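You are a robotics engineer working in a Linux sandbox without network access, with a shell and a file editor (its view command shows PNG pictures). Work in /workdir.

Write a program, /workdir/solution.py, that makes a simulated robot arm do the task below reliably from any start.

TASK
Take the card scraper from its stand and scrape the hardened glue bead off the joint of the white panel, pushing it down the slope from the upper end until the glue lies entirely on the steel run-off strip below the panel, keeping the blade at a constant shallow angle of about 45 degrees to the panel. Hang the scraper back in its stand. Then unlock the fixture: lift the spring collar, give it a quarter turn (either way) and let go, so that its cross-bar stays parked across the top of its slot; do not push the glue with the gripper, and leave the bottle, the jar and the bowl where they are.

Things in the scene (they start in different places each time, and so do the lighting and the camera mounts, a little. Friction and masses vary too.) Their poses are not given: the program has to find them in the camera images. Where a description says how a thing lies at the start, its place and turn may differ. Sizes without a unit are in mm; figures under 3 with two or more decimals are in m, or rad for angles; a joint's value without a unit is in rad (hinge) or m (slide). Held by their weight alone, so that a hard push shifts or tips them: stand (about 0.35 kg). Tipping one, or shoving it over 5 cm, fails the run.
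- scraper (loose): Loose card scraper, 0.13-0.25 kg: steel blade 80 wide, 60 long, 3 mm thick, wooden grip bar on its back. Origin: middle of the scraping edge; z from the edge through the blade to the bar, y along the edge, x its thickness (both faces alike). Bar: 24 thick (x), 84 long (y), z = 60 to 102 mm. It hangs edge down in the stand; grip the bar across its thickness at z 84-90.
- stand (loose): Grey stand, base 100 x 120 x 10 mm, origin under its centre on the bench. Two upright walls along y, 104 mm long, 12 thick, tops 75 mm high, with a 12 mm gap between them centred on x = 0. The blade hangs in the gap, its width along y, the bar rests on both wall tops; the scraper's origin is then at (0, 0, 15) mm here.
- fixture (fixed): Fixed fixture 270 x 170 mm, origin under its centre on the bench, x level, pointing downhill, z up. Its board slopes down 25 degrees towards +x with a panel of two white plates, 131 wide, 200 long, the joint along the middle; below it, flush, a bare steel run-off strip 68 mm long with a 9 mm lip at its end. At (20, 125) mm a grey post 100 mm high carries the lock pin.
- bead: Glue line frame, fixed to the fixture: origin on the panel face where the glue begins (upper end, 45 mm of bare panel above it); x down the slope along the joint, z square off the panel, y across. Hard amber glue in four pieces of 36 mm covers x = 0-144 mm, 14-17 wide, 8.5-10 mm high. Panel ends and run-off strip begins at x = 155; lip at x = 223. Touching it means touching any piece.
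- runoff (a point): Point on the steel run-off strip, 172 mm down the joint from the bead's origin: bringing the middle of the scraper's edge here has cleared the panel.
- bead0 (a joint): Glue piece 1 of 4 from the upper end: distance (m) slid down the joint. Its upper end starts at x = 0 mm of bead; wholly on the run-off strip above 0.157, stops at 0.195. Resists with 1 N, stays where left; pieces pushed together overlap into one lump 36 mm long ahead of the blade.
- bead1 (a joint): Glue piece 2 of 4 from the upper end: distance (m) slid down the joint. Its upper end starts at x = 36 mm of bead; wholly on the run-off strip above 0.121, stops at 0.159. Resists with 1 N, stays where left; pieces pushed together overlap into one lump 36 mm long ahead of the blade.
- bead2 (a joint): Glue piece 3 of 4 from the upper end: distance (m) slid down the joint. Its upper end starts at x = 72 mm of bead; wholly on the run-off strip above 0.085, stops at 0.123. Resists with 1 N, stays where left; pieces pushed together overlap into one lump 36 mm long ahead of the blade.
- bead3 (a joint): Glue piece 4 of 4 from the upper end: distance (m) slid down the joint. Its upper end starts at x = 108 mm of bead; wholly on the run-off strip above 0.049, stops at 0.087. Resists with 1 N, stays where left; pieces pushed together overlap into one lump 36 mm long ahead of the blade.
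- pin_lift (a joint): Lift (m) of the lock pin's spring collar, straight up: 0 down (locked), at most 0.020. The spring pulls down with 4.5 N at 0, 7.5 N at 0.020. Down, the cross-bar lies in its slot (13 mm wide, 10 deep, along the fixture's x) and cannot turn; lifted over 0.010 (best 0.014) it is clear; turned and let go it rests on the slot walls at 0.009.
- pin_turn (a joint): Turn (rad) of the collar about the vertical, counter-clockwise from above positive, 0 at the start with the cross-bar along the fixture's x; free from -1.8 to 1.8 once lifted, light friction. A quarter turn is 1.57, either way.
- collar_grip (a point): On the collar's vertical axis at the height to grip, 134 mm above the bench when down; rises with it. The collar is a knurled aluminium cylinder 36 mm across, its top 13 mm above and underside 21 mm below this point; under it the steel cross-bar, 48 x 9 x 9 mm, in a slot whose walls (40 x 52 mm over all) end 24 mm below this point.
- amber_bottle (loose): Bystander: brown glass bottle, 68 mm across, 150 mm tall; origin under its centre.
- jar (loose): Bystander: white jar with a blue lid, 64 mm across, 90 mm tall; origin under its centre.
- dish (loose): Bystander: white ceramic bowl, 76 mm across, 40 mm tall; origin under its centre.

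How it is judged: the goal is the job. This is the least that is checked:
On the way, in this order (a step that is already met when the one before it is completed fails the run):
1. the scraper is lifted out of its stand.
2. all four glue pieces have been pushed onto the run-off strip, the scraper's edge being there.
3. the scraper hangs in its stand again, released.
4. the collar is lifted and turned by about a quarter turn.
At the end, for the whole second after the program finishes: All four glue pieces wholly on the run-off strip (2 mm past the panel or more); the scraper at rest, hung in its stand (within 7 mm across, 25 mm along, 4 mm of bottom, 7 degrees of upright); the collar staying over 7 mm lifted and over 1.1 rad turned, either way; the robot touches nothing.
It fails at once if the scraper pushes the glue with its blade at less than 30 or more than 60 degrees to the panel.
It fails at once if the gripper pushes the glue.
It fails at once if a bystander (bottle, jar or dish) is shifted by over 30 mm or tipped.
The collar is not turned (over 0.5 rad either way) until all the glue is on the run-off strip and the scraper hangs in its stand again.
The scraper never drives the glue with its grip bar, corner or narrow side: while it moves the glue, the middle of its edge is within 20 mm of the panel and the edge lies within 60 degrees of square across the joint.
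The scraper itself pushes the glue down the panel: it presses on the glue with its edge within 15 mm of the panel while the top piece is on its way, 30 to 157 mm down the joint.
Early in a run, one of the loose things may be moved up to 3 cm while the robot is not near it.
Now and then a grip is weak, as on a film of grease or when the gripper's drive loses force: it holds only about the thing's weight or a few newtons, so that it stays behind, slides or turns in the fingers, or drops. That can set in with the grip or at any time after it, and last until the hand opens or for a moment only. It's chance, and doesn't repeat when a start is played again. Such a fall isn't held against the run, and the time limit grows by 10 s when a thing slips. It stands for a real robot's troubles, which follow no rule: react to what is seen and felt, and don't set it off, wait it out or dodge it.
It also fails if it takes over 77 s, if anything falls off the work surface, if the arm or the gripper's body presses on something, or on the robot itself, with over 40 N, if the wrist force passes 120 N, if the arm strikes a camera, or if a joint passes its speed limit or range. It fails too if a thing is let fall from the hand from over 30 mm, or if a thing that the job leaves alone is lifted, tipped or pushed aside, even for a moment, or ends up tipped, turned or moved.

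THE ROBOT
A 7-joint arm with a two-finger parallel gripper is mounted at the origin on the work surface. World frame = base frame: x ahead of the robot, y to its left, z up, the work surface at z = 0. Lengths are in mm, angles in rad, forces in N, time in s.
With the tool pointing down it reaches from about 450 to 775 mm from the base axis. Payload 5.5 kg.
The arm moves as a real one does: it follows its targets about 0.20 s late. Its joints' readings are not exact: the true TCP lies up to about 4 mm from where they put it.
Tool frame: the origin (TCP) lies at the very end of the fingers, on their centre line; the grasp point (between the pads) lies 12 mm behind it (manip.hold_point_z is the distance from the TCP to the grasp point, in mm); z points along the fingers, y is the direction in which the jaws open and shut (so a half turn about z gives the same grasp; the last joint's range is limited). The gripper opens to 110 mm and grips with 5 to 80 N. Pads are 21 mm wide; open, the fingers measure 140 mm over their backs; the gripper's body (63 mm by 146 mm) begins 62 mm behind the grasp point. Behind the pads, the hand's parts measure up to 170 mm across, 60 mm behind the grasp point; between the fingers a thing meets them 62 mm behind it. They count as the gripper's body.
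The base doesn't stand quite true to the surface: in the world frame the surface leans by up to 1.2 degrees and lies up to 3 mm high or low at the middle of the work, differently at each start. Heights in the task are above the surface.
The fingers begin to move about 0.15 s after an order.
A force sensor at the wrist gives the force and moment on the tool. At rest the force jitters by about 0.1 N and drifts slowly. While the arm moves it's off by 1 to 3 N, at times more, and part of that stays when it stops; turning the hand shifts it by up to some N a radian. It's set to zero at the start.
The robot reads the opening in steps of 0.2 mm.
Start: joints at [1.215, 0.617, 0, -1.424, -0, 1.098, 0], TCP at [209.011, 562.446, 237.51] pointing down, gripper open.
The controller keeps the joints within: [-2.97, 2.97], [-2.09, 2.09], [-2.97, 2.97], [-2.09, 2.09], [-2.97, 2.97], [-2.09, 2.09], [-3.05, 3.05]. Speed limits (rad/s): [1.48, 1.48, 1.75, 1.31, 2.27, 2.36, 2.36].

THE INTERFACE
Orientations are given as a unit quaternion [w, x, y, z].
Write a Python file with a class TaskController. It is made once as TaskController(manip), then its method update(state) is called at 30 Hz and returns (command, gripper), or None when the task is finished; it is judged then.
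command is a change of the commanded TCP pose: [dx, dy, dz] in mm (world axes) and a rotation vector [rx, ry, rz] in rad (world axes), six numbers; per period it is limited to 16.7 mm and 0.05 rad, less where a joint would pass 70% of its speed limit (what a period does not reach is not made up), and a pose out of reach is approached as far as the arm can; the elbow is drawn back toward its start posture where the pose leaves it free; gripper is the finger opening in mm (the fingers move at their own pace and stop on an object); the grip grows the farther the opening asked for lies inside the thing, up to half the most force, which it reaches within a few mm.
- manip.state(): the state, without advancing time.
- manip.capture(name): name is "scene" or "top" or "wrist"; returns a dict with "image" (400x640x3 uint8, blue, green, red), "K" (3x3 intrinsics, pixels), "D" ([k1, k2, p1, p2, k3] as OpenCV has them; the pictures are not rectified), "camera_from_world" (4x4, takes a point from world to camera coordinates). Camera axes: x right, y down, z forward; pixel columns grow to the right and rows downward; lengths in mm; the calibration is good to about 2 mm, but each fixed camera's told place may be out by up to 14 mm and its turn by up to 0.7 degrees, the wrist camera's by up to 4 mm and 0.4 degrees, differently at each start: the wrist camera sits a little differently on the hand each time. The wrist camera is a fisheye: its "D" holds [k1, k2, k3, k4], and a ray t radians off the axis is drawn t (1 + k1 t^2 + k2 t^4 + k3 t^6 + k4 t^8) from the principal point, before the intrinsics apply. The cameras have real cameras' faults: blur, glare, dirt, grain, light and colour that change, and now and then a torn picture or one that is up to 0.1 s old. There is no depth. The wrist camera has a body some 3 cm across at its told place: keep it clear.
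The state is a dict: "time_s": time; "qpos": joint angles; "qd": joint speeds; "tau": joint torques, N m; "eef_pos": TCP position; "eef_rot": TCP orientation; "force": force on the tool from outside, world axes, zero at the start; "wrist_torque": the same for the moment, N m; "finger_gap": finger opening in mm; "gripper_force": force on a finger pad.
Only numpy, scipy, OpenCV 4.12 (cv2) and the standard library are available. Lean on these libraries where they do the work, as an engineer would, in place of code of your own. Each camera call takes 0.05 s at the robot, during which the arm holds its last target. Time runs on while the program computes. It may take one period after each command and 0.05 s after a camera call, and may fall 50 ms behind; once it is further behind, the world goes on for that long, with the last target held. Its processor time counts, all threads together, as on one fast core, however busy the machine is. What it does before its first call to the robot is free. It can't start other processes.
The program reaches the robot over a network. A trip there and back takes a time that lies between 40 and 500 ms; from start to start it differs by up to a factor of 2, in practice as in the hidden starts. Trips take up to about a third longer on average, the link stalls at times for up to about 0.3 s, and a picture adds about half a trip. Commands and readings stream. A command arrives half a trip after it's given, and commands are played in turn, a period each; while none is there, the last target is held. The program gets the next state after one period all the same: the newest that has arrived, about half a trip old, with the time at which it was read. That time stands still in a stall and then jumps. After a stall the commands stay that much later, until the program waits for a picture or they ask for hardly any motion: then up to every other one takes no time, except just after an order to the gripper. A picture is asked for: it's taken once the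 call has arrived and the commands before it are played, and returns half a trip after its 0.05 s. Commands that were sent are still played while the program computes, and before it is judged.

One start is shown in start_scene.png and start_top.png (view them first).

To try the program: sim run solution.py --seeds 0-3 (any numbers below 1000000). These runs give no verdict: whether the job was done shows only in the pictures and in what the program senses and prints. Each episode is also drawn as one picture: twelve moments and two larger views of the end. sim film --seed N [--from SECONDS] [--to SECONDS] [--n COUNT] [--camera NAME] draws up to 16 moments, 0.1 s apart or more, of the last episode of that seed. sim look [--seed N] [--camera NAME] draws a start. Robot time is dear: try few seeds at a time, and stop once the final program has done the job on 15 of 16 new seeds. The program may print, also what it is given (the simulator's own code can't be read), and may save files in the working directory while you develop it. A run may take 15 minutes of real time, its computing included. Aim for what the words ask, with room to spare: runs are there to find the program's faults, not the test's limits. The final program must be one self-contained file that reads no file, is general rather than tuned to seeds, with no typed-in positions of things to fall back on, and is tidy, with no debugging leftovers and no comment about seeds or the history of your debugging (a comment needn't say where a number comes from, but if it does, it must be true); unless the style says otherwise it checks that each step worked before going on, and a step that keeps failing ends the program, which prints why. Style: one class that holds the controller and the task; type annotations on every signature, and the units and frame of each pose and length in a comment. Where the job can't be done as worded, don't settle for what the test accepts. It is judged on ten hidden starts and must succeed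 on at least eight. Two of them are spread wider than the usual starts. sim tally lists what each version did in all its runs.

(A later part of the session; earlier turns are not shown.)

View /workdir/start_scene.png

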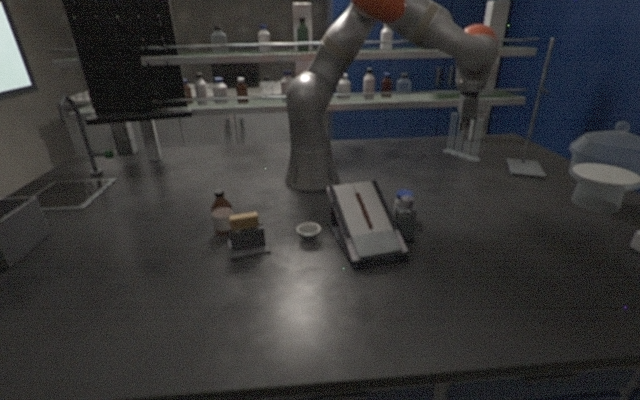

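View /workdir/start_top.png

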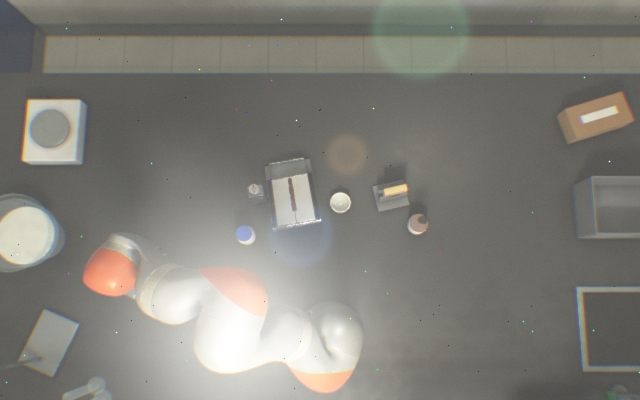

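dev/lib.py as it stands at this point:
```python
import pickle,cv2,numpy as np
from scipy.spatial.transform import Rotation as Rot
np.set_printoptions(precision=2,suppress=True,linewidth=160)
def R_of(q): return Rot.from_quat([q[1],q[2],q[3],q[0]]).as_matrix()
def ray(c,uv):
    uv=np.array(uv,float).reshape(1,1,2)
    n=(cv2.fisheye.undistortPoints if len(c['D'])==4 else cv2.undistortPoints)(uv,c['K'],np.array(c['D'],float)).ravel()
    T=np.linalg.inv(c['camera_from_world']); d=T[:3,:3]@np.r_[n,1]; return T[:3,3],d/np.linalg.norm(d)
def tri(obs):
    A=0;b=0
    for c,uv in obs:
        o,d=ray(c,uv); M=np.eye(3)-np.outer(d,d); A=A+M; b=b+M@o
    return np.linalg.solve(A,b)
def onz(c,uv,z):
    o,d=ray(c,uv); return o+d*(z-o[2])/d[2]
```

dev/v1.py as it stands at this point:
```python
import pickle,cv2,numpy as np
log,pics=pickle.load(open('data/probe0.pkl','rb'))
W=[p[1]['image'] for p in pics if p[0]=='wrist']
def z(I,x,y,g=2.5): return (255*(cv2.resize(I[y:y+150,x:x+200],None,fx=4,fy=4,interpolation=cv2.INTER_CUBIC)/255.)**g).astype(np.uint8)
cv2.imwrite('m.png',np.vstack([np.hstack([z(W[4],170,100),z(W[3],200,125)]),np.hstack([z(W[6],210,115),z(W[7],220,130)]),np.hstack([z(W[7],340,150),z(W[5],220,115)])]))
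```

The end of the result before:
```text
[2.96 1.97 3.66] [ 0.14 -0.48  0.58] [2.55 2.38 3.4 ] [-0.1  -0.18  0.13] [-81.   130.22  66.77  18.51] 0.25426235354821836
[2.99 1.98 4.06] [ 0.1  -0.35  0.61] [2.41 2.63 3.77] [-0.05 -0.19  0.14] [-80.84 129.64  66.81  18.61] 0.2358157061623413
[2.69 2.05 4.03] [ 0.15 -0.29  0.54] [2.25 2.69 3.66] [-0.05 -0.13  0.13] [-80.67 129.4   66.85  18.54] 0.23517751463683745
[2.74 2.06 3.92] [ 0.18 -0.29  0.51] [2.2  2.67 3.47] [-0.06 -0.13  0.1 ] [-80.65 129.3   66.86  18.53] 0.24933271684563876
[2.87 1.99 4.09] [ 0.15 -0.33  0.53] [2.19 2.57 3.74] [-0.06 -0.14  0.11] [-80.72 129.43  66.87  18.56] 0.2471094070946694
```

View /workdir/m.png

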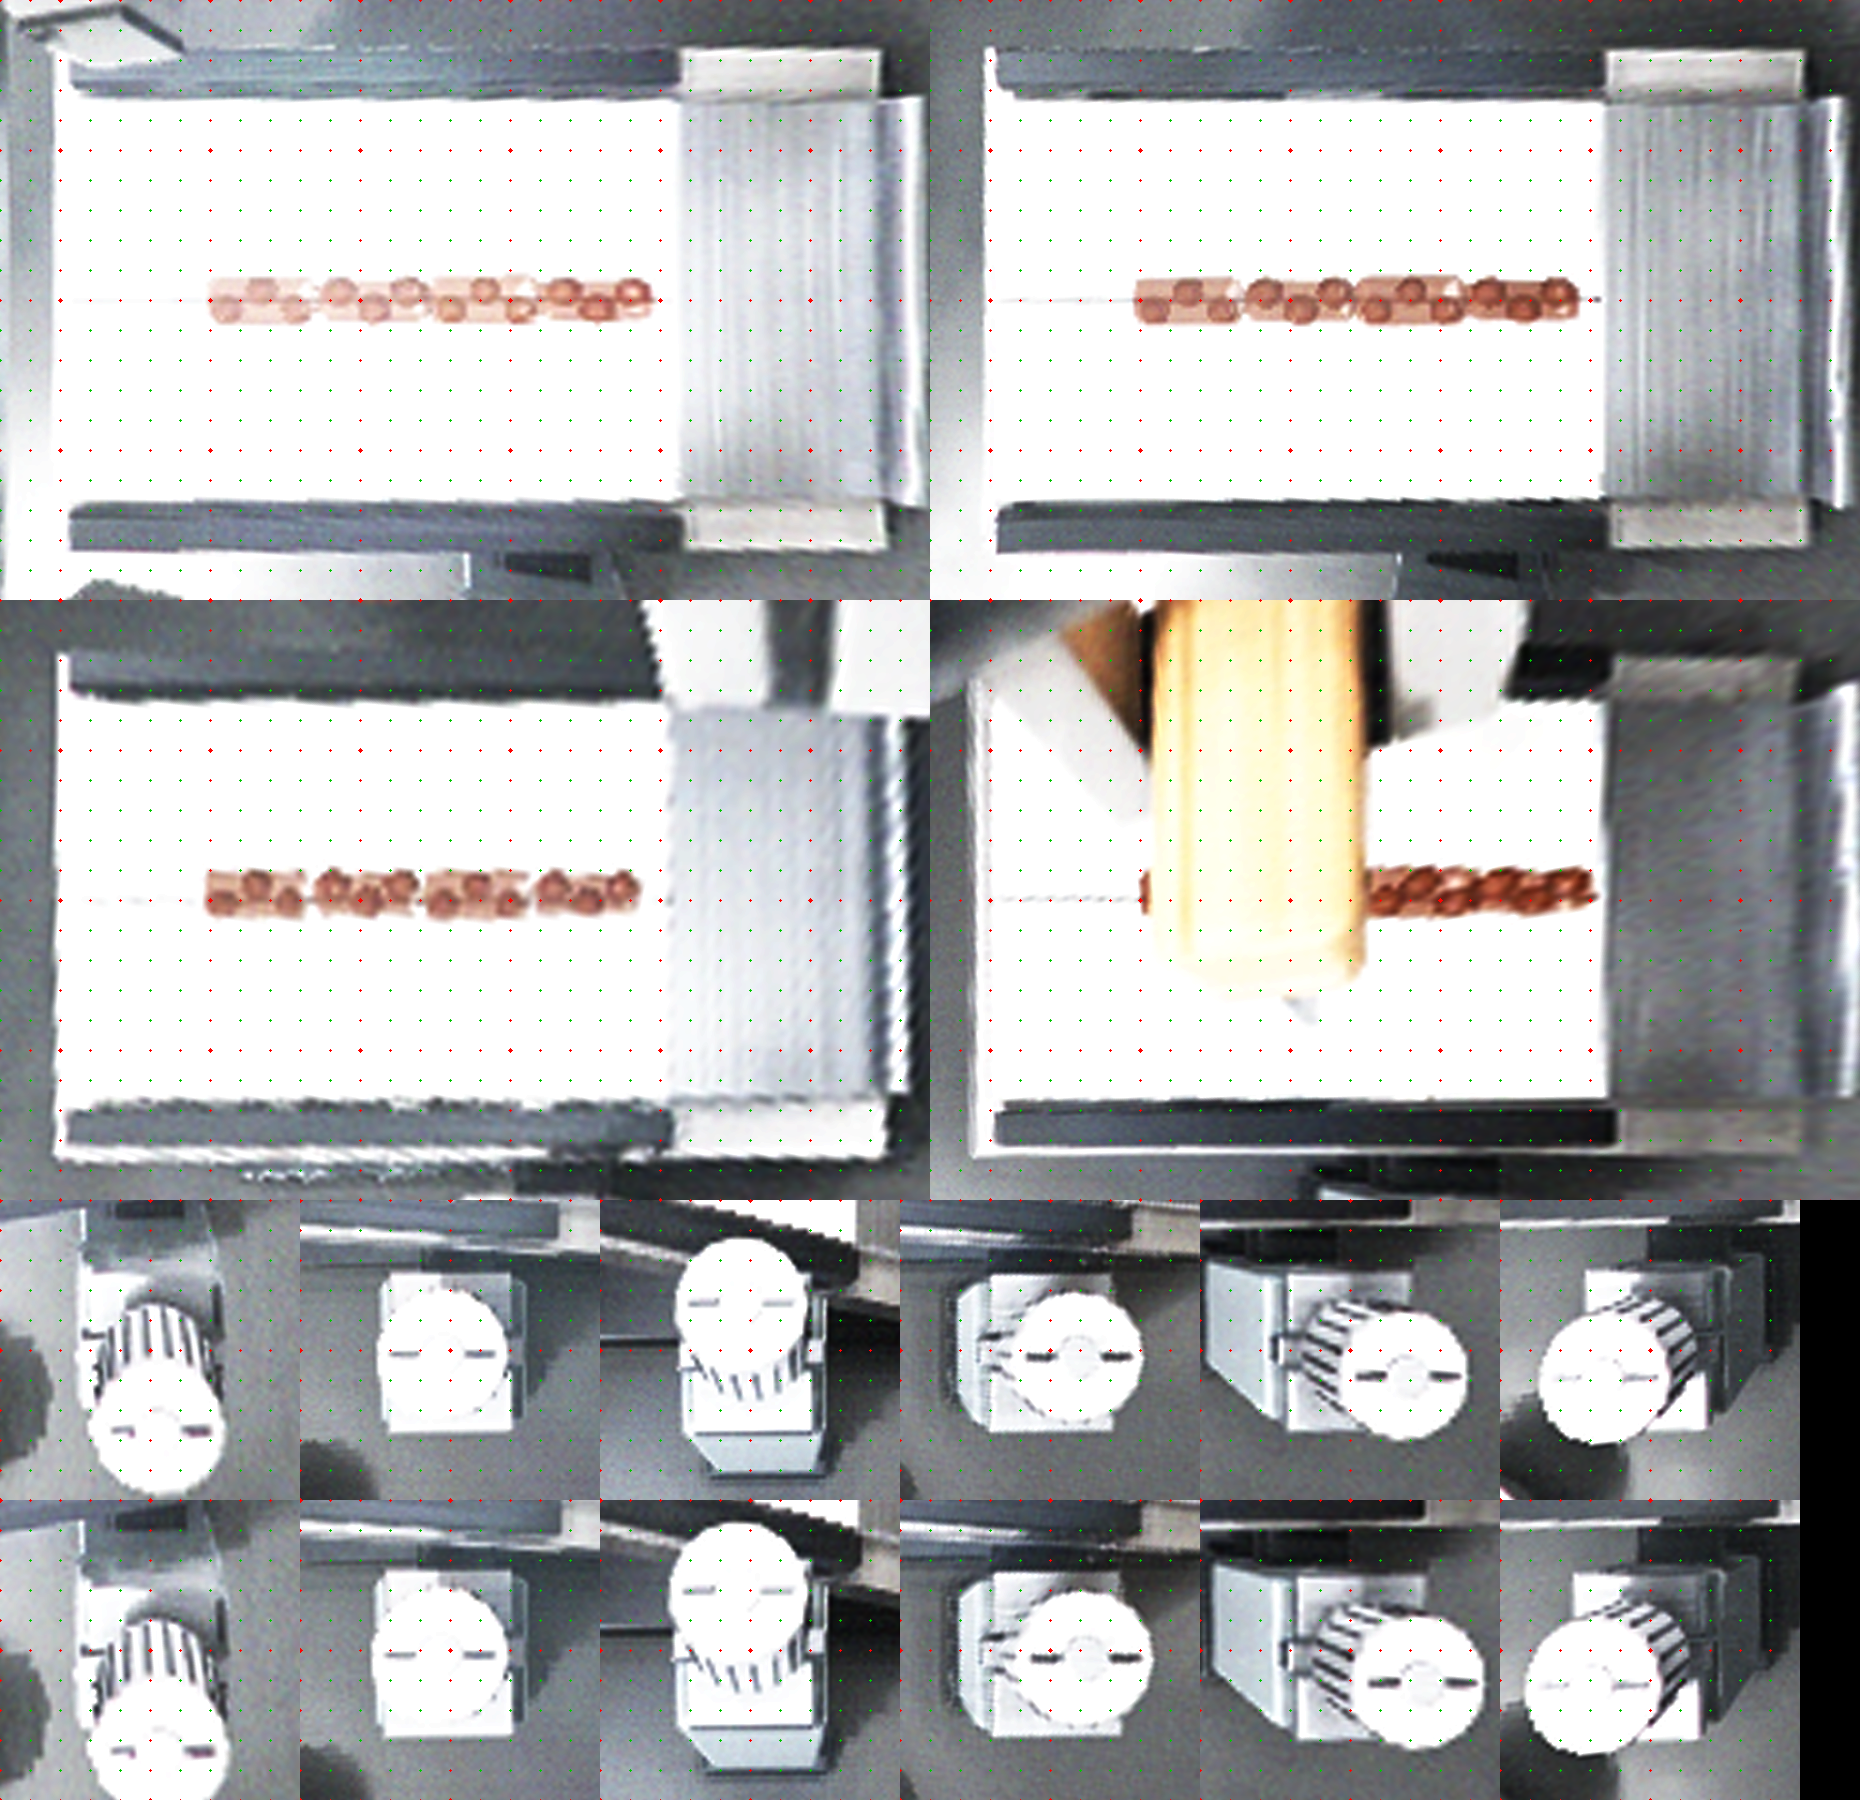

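```bash
cd /workdir; cat > solution.py <<'E'
"""Scrape the glue bead off the panel, hang the scraper up and unlock the fixture."""

from collections.abc import Generator, Sequence
from itertools import product
from typing import Any

import cv2
import numpy as np
from scipy.optimize import least_squares
from scipy.spatial.transform import Rotation

Array = np.ndarray
Pose = np.ndarray
Box = tuple[Pose, Array]
Model = dict[str, Any]
View = dict[str, Any]
Steps = Generator[Array, None, Any]

RATE = 30.0
TIME_LIMIT = 77.0

SHOULDER = np.array([0.0, 0.0, 360.0])
WRIST_TO_TCP = 284.0
MIN_REACH = 419.0
SPEED = 400.0
STRETCH_SPEED = 260.0
TURN_SPEED = 1.15
CLEAR_HEIGHT = 180.0

BEAD_ORIGIN = (-80.7, 0.0, 129.5)
SLOPE = 25.0
BLADE_ANGLE = 45.0
STROKE = (-20.0, 176.0)
SQUARE_AT = 130.0
BAR_GRIP = 86.0
HUNG = 15.0
WALL_TOP = 75.0
COLLAR = (20.0, 125.0, 134.0)

FOCAL = 200.0
WRIST_SIZE = (560, 440)


class TaskController:
    def __init__(self, manip: Any) -> None:
        cv2.setNumThreads(1)
        self.manip = manip
        self.hand_down = self._pose(rx=180, rz=-90) @ self._pose(z=manip.hold_point_z)
        self.bead = self._pose(*BEAD_ORIGIN, ry=SLOPE)
        self._build_models()
        self.state = manip.state()
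        self.target = self._tool()
        self.opening = 110.0
        self.mount = np.eye(4)
        self.steps = self._task()

    def update(self, state: dict[str, Any]) -> tuple[Array, float] | None:
        self.state = state
        try:
            return next(self.steps), self.opening
        except StopIteration:
            return None
        except RuntimeError as error:
            self._say(f"giving up: {error}")
            return None

    def _say(self, text: str) -> None:
        print(f"{self.state['time_s']:5.1f} s  {text}")

    # ---------------------------------------------------------------- task

    def _task(self) -> Steps:
        stands = self._survey()
        yield from self._locate_fixture()
        self._plan_lean()
        yield from self._locate_stand(stands)
        yield from self._take_scraper()
        yield from self._scrape()
        yield from self._hang_scraper()
        yield from self._unlock()

    def _locate_fixture(self) -> Steps:
        yield from self._move(self._eye_over(self.fixture, 10, 20, 370, -75))
        first = yield from self._look()
        grid = self._grid(x=(48, 4), y=(48, 4), rz=(9, 3))
        self.fixture = self._search(self.fixture_model, self.fixture, grid, first)
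        self.fixture, match = self._fit(self.fixture_model, self.fixture, [first], (9, 9, 4, 1, 1, 5))
        self._say(f"fixture {self.fixture[:3, 3].round(1)} {match:.2f}")
        yield from self._move(self._eye_over(self.fixture, 0, 60, 340, 15))
        second = yield from self._look()
        level = self._pose(*self.fixture[:2, 3], rz=self._yaw(self.fixture))
        self.fixture, match = self._fit(self.fixture_model, self.fixture, [first, second],
                                        (9, 9, 3, .7, .7, 5), prior=level, calibrate=True)
        self._say(f"fixture {self.fixture[:3, 3].round(1)} {match:.2f} mount {self.mount[:3, 3].round(1)}")

    def _plan_lean(self) -> None:
        for lean in range(0, 76, 2):
            for side in (-1, 1):
                tilt = min(lean / 2, 26)
                self.skew = side * (lean - tilt)
                self.grip = self._pose(z=BAR_GRIP, rx=-side * tilt) @ self.hand_down
                reach = min(self._reach(self._blade(x, 0) @ self.grip) for x in np.linspace(*STROKE, 8))
                if reach > MIN_REACH + 5:
                    self.planned_grip = self.grip
                    self._say(f"tilt {side * tilt} skew {self.skew}")
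                    return
        raise RuntimeError("the panel is too near the robot")

    def _blade(self, x: float, height: float) -> Pose:
        skew = np.interp(x, (0, SQUARE_AT), (self.skew, 0))
        return self.fixture @ self.bead @ self._pose(x, 0, height + 1, ry=BLADE_ANGLE - 90, rz=-skew)

    def _locate_stand(self, guesses: list[Pose]) -> Steps:
        guess = self._on_bench(guesses[0])
        yield from self._move(self._eye_over(guess, 0, 10, 335, 0))
        view = yield from self._look()
        grid = self._grid(x=(52, 4), y=(52, 4), rz=(20, 4))
        self.stand = self._search(self.hung_model, guess, grid, view)
        self.stand, match = self._fit(self.hung_model, self.stand, [view], (9, 9, 2.5, .4, .4, 5))
        self._say(f"stand {self.stand[:3, 3].round(1)} {match:.2f}")
        self.scraper = self.stand @ self._pose(z=HUNG)
        self.stand_view = view

    def _take_scraper(self) -> Steps:
        self.opening = 60.0
        yield from self._move(self.scraper @ self._pose(z=60) @ self.grip)
        view = yield from self._look()
        self.stand, match = self._fit(self.hung_model, self.stand, [self.stand_view, view], (9, 9, 2.5, .4, .4, 5))
        self._say(f"stand {self.stand[:3, 3].round(1)} {match:.2f}")
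        self.scraper, match = self._fit(self.scraper_model, self.stand @ self._pose(z=HUNG),
                                        [self.stand_view, view], (4, 6, .3, .1, .1, 3),
                                        self._boxes(self.stand_model, self.stand))
        self._say(f"scraper {self.scraper[:3, 3].round(1)} {match:.2f}")
        yield from self._move(self.scraper @ self.grip, 130)
        yield from self._settle()
        yield from self._set_fingers(10)
        yield from self._check_hold()
        yield from self._move(self._pose(z=45) @ self.target, 120)
        yield from self._check_hold()

    def _check_hold(self) -> Steps:
        view = yield from self._look()
        pose, match = self._fit(self.scraper_model, view["tool"] @ np.linalg.inv(self.grip), [view],
                                (.5, 6, 6, 6, .3, .3))
        self._say(f"hold {self._vector(np.linalg.inv(view['tool'] @ np.linalg.inv(self.grip)) @ pose).round(1)} {match:.2f}"
                  f" gap {self.state['finger_gap']:.1f} f {self.state['gripper_force']:.0f} F {self.state['force'].round(1)}")
        return view

    def _scrape(self) -> Steps:
        start, end = STROKE
        hover = self._blade(start, 12) @ self.grip
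        yield from self._travel(hover, CLEAR_HEIGHT + 85)
        view = yield from self._check_hold()
        pose, match = self._fit(self.fixture_model, self.fixture, [view], (2, 2, 2, .2, .2, .2), self._held())
        self._say(f"panel {self._vector(np.linalg.inv(self.fixture) @ pose).round(1)} {match:.2f}")
        normal = (self.fixture @ self.bead)[:3, 2]
        bias = yield from self._tare()
        yield from self._move(self._blade(start, 6) @ self.grip, 30)
        touched = yield from self._feel(self._blade(start, -8) @ self.grip, 6, bias, normal, 2.0)
        height = normal @ (self.target - self._blade(start, 0) @ self.grip)[:3, 3]
        self._say(f"touch {touched} {height:.1f}")
        yield from self._wait(.5)
        level = height
        for x in np.arange(start, end, 40 / RATE):
            press = (self.state["force"] - bias) @ normal
            height += np.clip(0.25 * (press - 3), -1.5, 4) / RATE
            height = np.clip(height, level - 5, level + 4)
            yield self._command(self._blade(x, height) @ self.grip)
        self._say(f"end {height:.1f}")
        yield from self._wait(.3)
        yield from self._move(self._blade(end - 25, 30) @ self.grip, 120)
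        yield from self._check_hold()

    def _hang_scraper(self) -> Steps:
        yield from self._travel(self.stand @ self._pose(z=WALL_TOP + 20) @ self.grip, CLEAR_HEIGHT + 85)
        view = yield from self._check_hold()
        pose, match = self._fit(self.stand_model, self.stand, [view], (4, 4, .5, .1, .1, 2), self._held())
        self._say(f"stand {self._vector(np.linalg.inv(self.stand) @ pose).round(1)} {match:.2f}")
        up = self.stand[:3, 2]
        bias = yield from self._tare()
        for height, speed in ((WALL_TOP + 6, 50), (WALL_TOP - 5, 14), (HUNG + 7, 60), (HUNG - 5, 9)):
            touched = yield from self._feel(self.stand @ self._pose(z=height) @ self.grip, speed, bias, up, 3.0)
            if touched:
                break
        self._say(f"hang {touched} {(np.linalg.inv(self.stand) @ self.target @ np.linalg.inv(self.grip))[:3, 3].round(1)}")
        yield from self._wait(.3)
        yield from self._set_fingers(60)
        yield from self._move(self._pose(z=75) @ self.target, 200)
        view = yield from self._look()
        pose, match = self._fit(self.scraper_model, self.stand @ self._pose(z=HUNG), [view], (4, 6, 3, 2, 2, 3),
                                self._boxes(self.stand_model, self.stand))
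        self._say(f"hung {self._vector(np.linalg.inv(self.stand) @ pose).round(1)} {match:.2f}")

    def _unlock(self) -> Steps:
        self.opening = 58.0
        collar = self.fixture @ self._pose(*COLLAR)
        yield from self._travel(collar @ self._pose(0, -40, 60) @ self.hand_down, CLEAR_HEIGHT)
        view = yield from self._look()
        pose, match = self._fit(self.lock_model, self.fixture, [view], (3, 3, 1, .05, .05, .05))
        self._say(f"lock {self._vector(np.linalg.inv(self.fixture) @ pose).round(1)} {match:.2f}")
        collar = pose @ self._pose(*COLLAR)
        yield from self._move(collar @ self._pose(z=35) @ self.hand_down)
        yield from self._move(collar @ self.hand_down, 120)
        yield from self._settle()
        bias = yield from self._tare()
        yield from self._set_fingers(22)
        yield from self._wait(.3)
        self._say(f"gripped {(self.state['force'] - bias).round(1)} {self.state['finger_gap']}")
        yield from self._move(collar @ self._pose(z=14) @ self.hand_down, 30)
        yield from self._wait(.5)
        self._say(f"lifted {(self.state['force'] - bias).round(1)}")
        yield from self._move(collar @ self._pose(z=14, rz=-90) @ self.hand_down)
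        yield from self._wait(.5)
        self._say(f"turned {(self.state['force'] - bias).round(1)}")
        yield from self._move(collar @ self._pose(z=9, rz=-90) @ self.hand_down, 15)
        yield from self._wait(.5)
        self._say(f"lowered {(self.state['force'] - bias).round(1)}")
        yield from self._set_fingers(58)
        yield from self._move(collar @ self._pose(z=50, rz=-90) @ self.hand_down)
        yield from self._move(collar @ self._pose(-45, 0, 55, rz=-90) @ self.hand_down)
        yield from self._look()

    # -------------------------------------------------------------- motion

    def _tool(self) -> Pose:
        pose = self._pose(*self.state["eef_pos"])
        pose[:3, :3] = Rotation.from_quat(np.roll(self.state["eef_rot"], -1)).as_matrix()
        return pose

    @staticmethod
    def _reach(tool: Pose) -> float:
        return float(np.linalg.norm(tool[:3, 3] - WRIST_TO_TCP * tool[:3, 2] - SHOULDER))

    @staticmethod
    def _change(start: Pose, goal: Pose) -> Array:
        turn = Rotation.from_matrix(goal[:3, :3] @ start[:3, :3].T).as_rotvec()
        return np.r_[goal[:3, 3] - start[:3, 3], turn]

    def _reachable(self, tool: Pose) -> Pose:
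        wrist = tool[:3, 3] - WRIST_TO_TCP * tool[:3, 2] - SHOULDER
        least = np.sqrt(max(MIN_REACH ** 2 - wrist[2] ** 2, 0))
        return self._pose(*wrist[:2] * max(least / np.hypot(*wrist[:2]) - 1, 0)) @ tool

    def _command(self, tool: Pose) -> Array:
        tool = self._reachable(tool)
        change, self.target = self._change(self.target, tool), tool
        return change

    def _between(self, start: Pose, change: Array, share: float) -> Pose:
        pose = self._pose(*start[:3, 3] + share * change[:3])
        pose[:3, :3] = Rotation.from_rotvec(share * change[3:]).as_matrix() @ start[:3, :3]
        return pose

    def _wait(self, seconds: float) -> Steps:
        for _ in range(round(seconds * RATE)):
            yield np.zeros(6)

    def _move(self, goal: Pose, speed: float = SPEED) -> Steps:
        start, goal = self.target, self._reachable(goal)
        change = self._change(start, goal)
        reach = [self._reach(self._reachable(self._between(start, change, s))) for s in np.linspace(0, 1, 7)]
        seconds = max(np.linalg.norm(change[:3]) / speed, np.linalg.norm(change[3:]) / TURN_SPEED,
                      6 * np.abs(np.diff(reach)).max() / STRETCH_SPEED)
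        count = int((seconds + 0.35) * RATE)
        ramp = np.minimum(np.arange(1, count + 1), np.arange(count, 0, -1)).clip(max=0.35 * RATE)
        for share in np.cumsum(ramp) / ramp.sum():
            yield self._command(self._between(start, change, share))

    def _travel(self, goal: Pose, height: float) -> Steps:
        for pose in (self.target, goal):
            if pose[2, 3] < height or pose is goal:
                yield from self._move(self._pose(z=max(height - pose[2, 3], 0)) @ pose)
        if goal[2, 3] < height:
            yield from self._move(goal)

    def _settle(self) -> Steps:
        goal, moved = self.target, self.state["time_s"]
        for _ in range(int(4 * RATE)):
            error = self._change(self._tool(), self.target)
            if np.linalg.norm(error[:3]) < 0.5 and np.linalg.norm(error[3:]) < 0.003:
                return
            if np.abs(self.state["qd"]).max() > 0.01:
                moved = self.state["time_s"]
            elif self.state["time_s"] - moved > 0.6:
                self._say(f"resync {error.round(3)}")
                self.target = self._tool()
                yield from self._move(goal, 100)
                moved = self.state["time_s"]
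            yield np.zeros(6)
        raise RuntimeError("the arm does not reach its target")

    def _tare(self) -> Steps:
        forces = []
        for _ in range(4):
            yield np.zeros(6)
            forces.append(self.state["force"])
        return np.mean(forces, axis=0)

    def _feel(self, goal: Pose, speed: float, bias: Array, direction: Array, limit: float) -> Steps:
        start = self.target
        change = self._change(start, goal)
        count = int(np.linalg.norm(change[:3]) / speed * RATE) + 1
        for step in range(count):
            if (self.state["force"] - bias) @ direction > limit:
                yield self._command(self._tool())
                return True
            yield self._command(self._between(start, change, (step + 1) / count))
        return False

    def _set_fingers(self, opening: float) -> Steps:
        self.opening = opening
        yield from self._wait(0.6)

    def _eye_over(self, frame: Pose, x: float, y: float, z: float, yaw: float) -> Pose:
        return frame @ self._pose(x, y, z, rz=yaw) @ self._pose(-18, -67, -125) @ self.hand_down

    # -------------------------------------------------------------- vision

    def _capture(self, name: str) -> View:
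        shot = self.manip.capture(name)
        self.state = self.manip.state()
        return self._view(name, shot)

    def _view(self, name: str, shot: dict[str, Any]) -> View:
        matrix, lens = np.asarray(shot["K"], float), np.asarray(shot["D"], float)
        if name == "wrist":
            ideal = np.array([[FOCAL, 0, WRIST_SIZE[0] / 2], [0, FOCAL, WRIST_SIZE[1] / 2 + 40], [0, 0, 1]])
            if not hasattr(self, "maps"):
                self.maps = cv2.fisheye.initUndistortRectifyMap(matrix, lens, np.eye(3), ideal, WRIST_SIZE, cv2.CV_32FC1)
            image, matrix = cv2.remap(shot["image"], *self.maps, cv2.INTER_CUBIC), ideal
        else:
            image = cv2.undistort(cv2.medianBlur(shot["image"], 3), matrix, lens)
        return {"name": name, "image": cv2.GaussianBlur(image.astype(np.float32), (0, 0), 0.6), "K": matrix,
                "told": np.asarray(shot["camera_from_world"], float), "tool": self._tool(),
                "gap": self.state["finger_gap"]}

    def _look(self) -> Steps:
        yield from self._settle()
        return self._capture("wrist")

    def _camera(self, view: View) -> Pose:
        return self.mount @ view["told"] if view["name"] == "wrist" else view["told"]

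    @staticmethod
    def _project(view: View, camera: Pose, points: Array) -> Array:
        matrix = view["K"] @ camera[..., :3, :]
        pixels = points @ np.swapaxes(matrix[..., :3], -1, -2) + matrix[..., None, :, 3]
        return pixels[..., :2] / np.maximum(pixels[..., 2:], 1.0)

    def _rectify(self, view: View, plane: Pose, half: tuple[float, float], step: float) -> Array:
        grid = np.array([[step, 0, -half[0]], [0, step, -half[1]], [0, 0, 0], [0, 0, 1]])
        warp = view["K"] @ (self._camera(view) @ plane)[:3] @ grid
        size = (int(2 * half[0] / step) + 1, int(2 * half[1] / step) + 1)
        return cv2.warpPerspective(view["image"], warp, size, flags=cv2.INTER_LINEAR | cv2.WARP_INVERSE_MAP,
                                   borderMode=cv2.BORDER_REPLICATE)

    def _find(self, view: View, height: float, layers: Sequence[tuple[Array, Array]]) -> list[tuple[float, Pose]]:
        found = []
        for yaw in range(-60, 61, 6):
            plane = self._pose(580, 0, height, rz=yaw)
            image = self._rectify(view, plane, (520, 520), 4)
            score = np.mean([cv2.matchTemplate(image @ colour.astype(np.float32), template, cv2.TM_CCOEFF_NORMED)
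                             for colour, template in layers], axis=0)
            rows, columns = np.nonzero((score == cv2.dilate(score, np.ones((15, 15)))) & (score > 0.3))
            for row, column in zip(rows, columns):
                x, y = 4 * (np.array([column, row]) - (np.array(score.shape[::-1]) - 1) / 2)
                pose = plane @ self._pose(x, y, -height)
                if 380 < np.hypot(*pose[:2, 3]) < 820 and pose[0, 3] > 350 and abs(pose[1, 3]) < 450:
                    found.append((float(score[row, column]), pose))
        return sorted(found, key=lambda item: -item[0])

    def _survey(self) -> list[Pose]:
        view = self._capture("top")
        x, y = np.meshgrid(np.arange(-140, 141, 4), np.arange(-92, 93, 4))
        panel = ((abs(x + 32) < 92) & (abs(y) < 66) & ~((abs(x + 16) < 66) & (abs(y) < 8))).astype(np.float32)
        panel += 0.3 * ((abs(x - 92) < 32) & (abs(y) < 66))
        fixtures = self._find(view, 100, [(np.array([.5, .5, 0]), cv2.GaussianBlur(panel, (0, 0), 0.8))])
        x, y = np.meshgrid(np.arange(-36, 37, 4), np.arange(-64, 65, 4))
        bar = cv2.GaussianBlur(((abs(x) < 14) & (abs(y) < 42)).astype(np.float32), (0, 0), 0.8)
        bars = self._find(view, 112, [(np.array([-1, .5, .5]), bar), (np.array([0, .3, .7]), bar)])
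        self.fixture = fixtures[0][1]
        stands: list[Pose] = []
        for score, pose in bars:
            x, y = (np.linalg.inv(self.fixture) @ pose)[:2, 3]
            if (abs(x) > 150 or abs(y) > 100) and all(np.linalg.norm((pose - s)[:2, 3]) > 70 for s in stands):
                stands.append(pose)
                self._say(f"bar {pose[:2, 3].round()} {self._yaw(pose):.0f} {score:.2f}")
        self._say(f"fix {self.fixture[:2, 3].round()} {self._yaw(self.fixture):.0f} {fixtures[0][0]:.2f}")
        return stands[:3]

    def _on_bench(self, pose: Pose) -> Pose:
        local = np.linalg.inv(self.fixture) @ pose
        return self.fixture @ self._pose(*local[:2, 3], rz=self._yaw(local))

    def _held(self) -> list[Box]:
        return self._boxes(self.scraper_model, self._tool() @ np.linalg.inv(self.grip))

    @staticmethod
    def _boxes(model: Model, pose: Pose) -> list[Box]:
        return [(pose @ frame, half) for frame, half in model["boxes"]]

    def _outline(self, model: Model, pose: Pose, view: View, others: Sequence[Box] = ()) -> tuple[Array, Array]:
        """Return the visible outline's points (mm, model frame) and their unit normals in the picture."""
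        camera = self._camera(view) @ pose
        eye = np.linalg.inv(camera)[:3, 3]
        facing = np.einsum("nfk,nk->nf", model["faces"], eye - model["points"]) > 0
        keep = facing[:, 0] != facing[:, 1]
        points, tangents = model["points"][keep], model["tangents"][keep]
        pixels = self._project(view, camera, points)
        keep = np.all((pixels > 12) & (pixels < np.array(view["image"].shape[1::-1]) - 12), axis=1)
        finger = view["gap"] / 2 + 9
        hand = [self._box((-34, 34), (-78, 78), (-125, -72)),
                *(self._box((-12, 12), (y - 9, y + 9), (-75, 2)) for y in (-finger, finger))]
        boxes = [*self._boxes(model, pose), *others, *((view["tool"] @ frame, half) for frame, half in hand)]
        for frame, half in boxes:
            local = np.linalg.inv(frame) @ pose
            origin = local[:3, :3] @ eye + local[:3, 3]
            rays = (points - eye) @ local[:3, :3].T + 1e-9
            slabs = np.sort([(0.2 - half - origin) / rays, (half - 0.2 - origin) / rays], axis=0)
            enter, leave = slabs[0].max(axis=1), slabs[1].min(axis=1)
            keep &= ~((enter < leave) & (enter < 1) & (leave > 0))
        along = self._project(view, camera, points + tangents) - pixels
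        length = np.linalg.norm(along, axis=1)
        keep &= length > 0.12
        return points[keep], (along[keep] / length[keep, None]) @ np.array([[0, 1], [-1, 0]])

    def _grid(self, **spans: tuple[float, float]) -> list[Array]:
        """Return offsets to try, as one stack of shifts for each turn; a span is (largest, step)."""
        values = {axis: np.arange(-most, most + step / 2, step) for axis, (most, step) in spans.items()}
        shifts = np.array(list(product(*(values.get(axis, [0]) for axis in ("x", "y", "z")))))
        stacks = []
        for turn in product(*(values.get(axis, [0]) for axis in ("rx", "ry", "rz"))):
            stack = np.tile(self._pose(0, 0, 0, *turn), (len(shifts), 1, 1))
            stack[:, :3, 3] = shifts
            stacks.append(stack)
        return stacks

    def _search(self, model: Model, pose: Pose, grid: list[Array], view: View, others: Sequence[Box] = ()) -> Pose:
        if "field" not in view:
            dx, dy = (cv2.Sobel(view["image"], -1, *order, scale=1 / 8) for order in ((1, 0), (0, 1)))
            field = np.dstack([(dx * dx - dy * dy).sum(axis=2), 2 * (dx * dy).sum(axis=2)])
            field /= np.linalg.norm(field, axis=2, keepdims=True) + 100
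            view["field"] = cv2.GaussianBlur(field, (0, 0), 1.0)
        best = (-np.inf, pose)
        for stack in grid:
            points, normals = self._outline(model, pose @ stack[len(stack) // 2], view, others)
            points, normals = points[::2], normals[::2]
            if len(points) < 8:
                continue
            pixels = self._project(view, self._camera(view) @ pose @ stack, points).astype(np.float32)
            wanted = np.c_[normals[:, 0] ** 2 - normals[:, 1] ** 2, 2 * normals.prod(axis=1)]
            scores = np.einsum("hnk,nk->h", cv2.remap(view["field"], pixels, None, cv2.INTER_LINEAR), wanted) / len(points)
            if scores.max() > best[0]:
                best = (scores.max(), pose @ stack[scores.argmax()])
        return best[1]

    def _edges(self, view: View, pixels: Array, normals: Array, span: float) -> tuple[Array, Array, Array]:
        offsets = np.arange(-span - 1, span + 1.1, 0.25)
        line = pixels[:, None] + normals[:, None] * offsets[:, None]
        side = normals[:, None, ::-1] * (1, -1)
        profile = np.mean([cv2.remap(view["image"], (line + k * side).astype(np.float32), None, cv2.INTER_LINEAR)
                           for k in (-1, 0, 1)], axis=0)
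        slope = profile[:, 6:] - profile[:, :-6]
        strength = np.linalg.norm(slope, axis=2)
        peaks = (strength[:, 1:-1] >= np.maximum(strength[:, :-2], strength[:, 2:])) * strength[:, 1:-1]
        offsets = offsets[4:-4]
        best = (np.sqrt(peaks) * np.exp(-0.7 * (offsets / span) ** 2)).argmax(axis=1)
        rows = np.arange(len(best))
        return offsets[best], peaks[rows, best], np.sign(slope[rows, best + 1].sum(axis=1))

    def _fit(self, model: Model, pose: Pose, views: Sequence[View], spread: Sequence[float],
             others: Sequence[Box] = (), prior: Pose | None = None, calibrate: bool = False) -> tuple[Pose, float]:
        prior = pose if prior is None else prior
        scale = np.r_[0.3, spread, (2.3, 2.3, 2.3, 0.23, 0.23, 0.23) if calibrate else ()]
        x = np.r_[0, self._vector(np.linalg.inv(prior) @ pose), np.zeros(len(scale) - 7)] / scale

        def misses(x: Array) -> Array:
            values = x * scale
            placed = prior @ self._pose(*values[1:7])
            mount = self._pose(*values[7:])
            return np.concatenate([
                np.einsum("nk,nk->n", self._project(view, mount @ self._camera(view) @ placed, points) - pixels, normals)
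                - values[0] * sign for view, points, pixels, normals, sign, _ in matches])

        def residuals(x: Array) -> Array:
            miss = misses(x) / (span / 3)
            return np.r_[weights * np.sign(miss) * np.sqrt(np.log1p(miss ** 2)), x]

        for span in (5, 3, 2, 1.5) if not calibrate else (8, 5, 3, 2, 1.5):
            values = x * scale
            pose = prior @ self._pose(*values[1:7])
            matches = []
            for view in views:
                points, normals = self._outline(model, pose, view, others)
                if len(points) < 8:
                    return pose, 0.0
                pixels = self._project(view, self._pose(*values[7:]) @ self._camera(view) @ pose, points)
                offsets, strength, sign = self._edges(view, pixels, normals, span)
                matches.append((view, points, pixels + normals * offsets[:, None], normals, sign, strength))
            strength = np.concatenate([match[-1] for match in matches])
            weights = (span / 2) * np.clip((strength - 8) / 30, 0, 1)
            x = least_squares(residuals, x, method="lm", ftol=1e-3, xtol=1e-3, diff_step=None).x
        values = x * scale
        match = float(np.mean((np.abs(misses(x)) < 0.8) & (strength > 12)))
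        self.mount = self._pose(*values[7:]) @ self.mount
        return prior @ self._pose(*values[1:7]), match

    # -------------------------------------------------------------- shapes

    @staticmethod
    def _pose(x: float = 0, y: float = 0, z: float = 0, rx: float = 0, ry: float = 0, rz: float = 0) -> Pose:
        pose = np.eye(4)
        pose[:3, :3] = Rotation.from_euler("xyz", (rx, ry, rz), degrees=True).as_matrix()
        pose[:3, 3] = x, y, z
        return pose

    @staticmethod
    def _vector(pose: Pose) -> Array:
        return np.r_[pose[:3, 3], Rotation.from_matrix(pose[:3, :3]).as_euler("xyz", degrees=True)]

    @staticmethod
    def _yaw(pose: Pose) -> float:
        return float(np.degrees(np.arctan2(pose[1, 0], pose[0, 0])))

    def _box(self, *limits: tuple[float, float], frame: Pose | None = None) -> Box:
        centre = self._pose(*np.mean(limits, axis=1))
        return centre if frame is None else frame @ centre, np.ptp(limits, axis=1) / 2

    @staticmethod
    def _model(boxes: Sequence[Box], lines: Sequence[Array] = (), screens: Sequence[Box] = ()) -> Model:
        rows = []
        for (frame, half), axis, a, b in product(boxes, range(3), (-1, 1), (-1, 1)):
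            i, j = (axis + 1) % 3, (axis + 2) % 3
            along, first, second = frame[:3, axis], a * frame[:3, i], b * frame[:3, j]
            middle = frame[:3, 3] + first * half[i] + second * half[j]
            for s in np.linspace(3 - half[axis], half[axis] - 3, int(half[axis] / 2) if half[axis] > 4 else 0):
                rows.append((middle + s * along, along, first, second))
        for line in lines:
            for start, end in zip(line, line[1:]):
                rows.append((start, (end - start) / np.linalg.norm(end - start), (0, 0, 1), (0, 0, -1)))
        table = np.array(rows, float)
        return {"points": table[:, 0], "tangents": table[:, 1], "faces": table[:, 2:], "boxes": [*boxes, *screens]}

    def _build_models(self) -> None:
        def scraper(frame: Pose) -> list[Box]:
            return [self._box((-11.6, 11.6), (-41.6, 41.6), (60.4, 101.6), frame=frame),
                    self._box((-1.5, 1.5), (-40, 40), (0, 60), frame=frame)]

        stand = [self._box((-50, 50), (-60, 60), (0, 10)),
                 *(self._box((x - 6, x + 6), (-52, 52), (10, WALL_TOP)) for x in (-12, 12))]
        self.scraper_model = self._model(scraper(np.eye(4)))
        self.stand_model = self._model(stand)
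        self.hung_model = self._model(stand + scraper(self._pose(z=HUNG)))

        axis = self._pose(*COLLAR[:2])
        angles = np.linspace(0, 2 * np.pi, 41)
        rim = np.c_[18 * np.cos(angles), 18 * np.sin(angles), np.full(41, 13)] + COLLAR
        slot = [self._box((-20, 20), (-26, 26), (100, 110), frame=axis)]
        screens = [self._box((-18, 18), (-18, 18), (110, 146), frame=axis),
                   self._box((-23, 23), (-26, 26), (0, 100), frame=axis)]
        self.lock_model = self._model(slot, [rim], screens)
        board = [self._box((-52, 221), (-83, 83), (-14, -4), frame=self.bead),
                 *(self._box((-46, 156), (y - 8, y + 8), (-4, 2), frame=self.bead) for y in (-74, 74))]
        panel_end = np.linspace((155, -62, 0), (155, 62, 0), 32) @ self.bead[:3, :3].T + BEAD_ORIGIN
        screens.append(self._box((-45, 226), (-66, 66), (-4, 0), frame=self.bead))
        self.fixture_model = self._model(board + slot, [rim, panel_end], screens)
E
cat > dev/toptest.py <<'E'
import sys; sys.path.insert(0,'.')
from lib import *
import solution,time
log,pics=pickle.load(open('data/probe0.pkl','rb'))
class M:
    hold_point_z=12.5
    def state(s): return log[0][0]
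    def capture(s,n): return dict(pics[0][1],image=s.im)
m=M(); c=solution.TaskController(m); O=[]
for i in range(40):
    m.im=cv2.imread(f'data/top/{i}.png'); out=[]; c._say=out.append; t=time.time(); st=c._survey(); print(i,round(time.time()-t,2),out[-1],out[:-1][:3])
    v=c._capture('top'); I=m.im.copy()
    for mod,p in((c.fixture_model,c.fixture),(c.hung_model,st[0])):
        for u in c._project(v,v['told']@p,c._outline(mod,p,v)[0]): I[int(u[1]+.5),int(u[0]+.5)]=(0,255,0)
    O.append(I[110:290,190:480])
cv2.imwrite('m.png',np.vstack([np.hstack(O[i:i+5]) for i in range(0,40,5)]))
E
python3 dev/toptest.py
```

View /workdir/m.png

```text
0 0.64 fix [ 513. -130.] -18 0.96 ['bar [633. 249.] 12 0.96', 'bar [495.  99.] -60 0.62', 'bar [ 374. -301.] 12 0.62']
1 0.51 fix [574. 260.] 12 0.94 ['bar [508. -44.] 0 0.95', 'bar [565. 406.] 60 0.51', 'bar [708. -84.] 18 0.49']
2 0.43 fix [ 583. -160.] -12 0.93 ['bar [519. 277.] -24 0.94', 'bar [638. -36.] 30 0.62', 'bar [407. -11.] 60 0.61']
3 0.43 fix [609. 234.] -6 0.91 ['bar [ 633. -253.] -18 0.95', 'bar [441. -47.] 48 0.65', 'bar [ 391. -342.] 54 0.64']
4 0.49 fix [ 586. -222.] -12 0.93 ['bar [535.  82.] -18 0.96', 'bar [356. 328.] 0 0.63', 'bar [413.  34.] 12 0.63']
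5 0.42 fix [526.  94.] -6 0.94 ['bar [ 662. -279.] -18 0.90', 'bar [ 375. -308.] -18 0.59', 'bar [443. -78.] 60 0.52']
6 0.65 fix [562. -91.] -6 0.96 ['bar [584. 193.] -6 0.94', 'bar [364. 280.] -18 0.66', 'bar [600.  35.] 60 0.57']
7 0.4 fix [494. 133.] -12 0.80 ['bar [ 600. -192.] 12 0.94', 'bar [417. -22.] 12 0.67', 'bar [ 366. -329.] 54 0.63']
8 0.48 fix [ 504. -237.] 12 0.94 ['bar [628. 149.] -12 0.92', 'bar [457.  19.] 48 0.64', 'bar [ 524. -120.] -60 0.50']
9 0.6 fix [507.  81.] 6 0.93 ['bar [ 633. -189.] 18 0.81', 'bar [353. 273.] 54 0.52', 'bar [516. 217.] 60 0.48']
10 0.61 fix [ 564. -267.] -12 0.95 ['bar [539. 249.] 12 0.93', 'bar [447.   4.] -48 0.59', 'bar [367. 297.] -60 0.51']
11 0.48 fix [ 511. -288.] -12 0.94 ['bar [626.  78.] -18 0.94', 'bar [730. -64.] -6 0.66', 'bar [431. -66.] 60 0.54']
12 0.49 fix [627.  84.] -12 0.95 ['bar [512. -92.] -18 0.92', 'bar [688. 210.] -30 0.61', 'bar [ 363. -355.] -54 0.59']
13 0.48 fix [584. 171.] -12 0.94 ['bar [ 628. -118.] -24 0.95', 'bar [ 387. -295.] 60 0.64', 'bar [422. -42.] 60 0.63']
14 0.44 fix [572. 232.] 6 0.94 ['bar [516. -79.] 6 0.89', 'bar [381. -10.] -30 0.63', 'bar [ 405. -281.] -60 0.60']
15 0.43 fix [ 578. -261.] -12 0.91 ['bar [537. 202.] -6 0.90', 'bar [395.  24.] -54 0.66', 'bar [371. 235.] -60 0.66']
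16 0.45 fix [590.  95.] -6 0.93 ['bar [ 485. -149.] 18 0.96', 'bar [634. 230.] -24 0.63', 'bar [396.   9.] 60 0.62']
17 0.39 fix [ 488. -260.] -6 0.95 ['bar [646.  99.] 6 0.94', 'bar [388.  -4.] 0 0.58', 'bar [506. -21.] -12 0.56']
18 0.41 fix [585. 183.] -18 0.94 ['bar [ 628. -180.] 0 0.75', 'bar [363. 279.] 18 0.56', 'bar [592. 426.] 24 0.50']
19 0.44 fix [472. 262.] -18 0.95 ['bar [ 616. -140.] 0 0.96', 'bar [441.  17.] -60 0.64', 'bar [532. 388.] -30 0.61']
20 0.39 fix [620. 204.] 0 0.92 ['bar [ 559. -228.] 24 0.96', 'bar [412.  37.] 60 0.55', 'bar [658. 345.] -18 0.49']
21 0.38 fix [ 520. -126.] -12 0.95 ['bar [555. 130.] -18 0.88', 'bar [420.  40.] 18 0.67', 'bar [ 360. -330.] 54 0.66']
22 0.38 fix [551.  85.] 6 0.89 ['bar [ 665. -195.] 18 0.96', 'bar [428. -88.] 42 0.67', 'bar [370. 282.] 36 0.64']
23 0.39 fix [ 618. -245.] -12 0.80 ['bar [639. 233.] -18 0.93', 'bar [421. 268.] -60 0.65', 'bar [424.  26.] -30 0.65']
24 0.55 fix [533. 238.] -6 0.95 ['bar [ 571. -106.] -18 0.95', 'bar [436. -65.] 60 0.65', 'bar [ 351. -362.] 42 0.60']
25 0.4 fix [ 656. -156.] 0 0.92 ['bar [507. 132.] 12 0.93', 'bar [398.  -6.] -36 0.64', 'bar [693. -24.] -12 0.58']
26 0.56 fix [ 485. -171.] 6 0.97 ['bar [543. 146.] -18 0.96', 'bar [400. 328.] 0 0.63', 'bar [443.  35.] -6 0.50']
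27 0.48 fix [562.  62.] -6 0.76 ['bar [ 503. -223.] -18 0.92', 'bar [ 397. -332.] -60 0.63', 'bar [603. 201.] 12 0.53']
28 0.45 fix [ 561. -267.] -18 0.85 ['bar [627. 243.] 18 0.94', 'bar [431. -16.] -42 0.67', 'bar [ 627. -145.] -42 0.58']
29 0.49 fix [ 527. -200.] -6 0.95 ['bar [490. 102.] -6 0.93', 'bar [566. -67.] 24 0.66', 'bar [436. -49.] 54 0.66']
30 0.49 fix [ 568. -231.] 6 0.94 ['bar [535. 107.] -18 0.92', 'bar [440. -21.] -60 0.63', 'bar [ 350. -354.] -60 0.63']
31 0.48 fix [611. 105.] -6 0.94 ['bar [ 638. -145.] -18 0.94', 'bar [399.  -6.] 24 0.61', 'bar [643. 245.] 60 0.56']
32 0.5 fix [487. 294.] -12 0.92 ['bar [ 559. -209.] 12 0.93', 'bar [ 384. -293.] -6 0.62', 'bar [450.  38.] 60 0.61']
33 0.64 fix [551. 153.] -12 0.94 ['bar [ 688. -128.] 0 0.95', 'bar [451.  -9.] -18 0.60', 'bar [ 368. -312.] 60 0.59']
34 0.63 fix [ 481. -167.] 6 0.93 ['bar [589.  62.] 18 0.96', 'bar [383.  49.] -36 0.67', 'bar [513. -43.] -60 0.61']
35 0.63 fix [611. 125.] 12 0.95 ['bar [ 627. -275.] 18 0.94', 'bar [398. -47.] 12 0.63', 'bar [ 351. -316.] 60 0.57']
36 0.6 fix [ 532. -140.] 0 0.82 ['bar [498. 175.] 18 0.93', 'bar [415.  11.] -12 0.63', 'bar [ 402. -283.] -60 0.62']
37 0.63 fix [489. 103.] 6 0.94 ['bar [ 668. -214.] -24 0.89', 'bar [ 383. -325.] 60 0.58', 'bar [760.  40.] 30 0.51']
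38 0.38 fix [ 551. -301.] 6 0.89 ['bar [588.  64.] 0 0.95', 'bar [408.  -6.] -42 0.67', 'bar [ 352. -355.] 48 0.58']
39 0.41 fix [545. 124.] -6 0.93 ['bar [ 521. -200.] -12 0.90', 'bar [415. 325.] -60 0.64', 'bar [ 590. -313.] -60 0.61']
```

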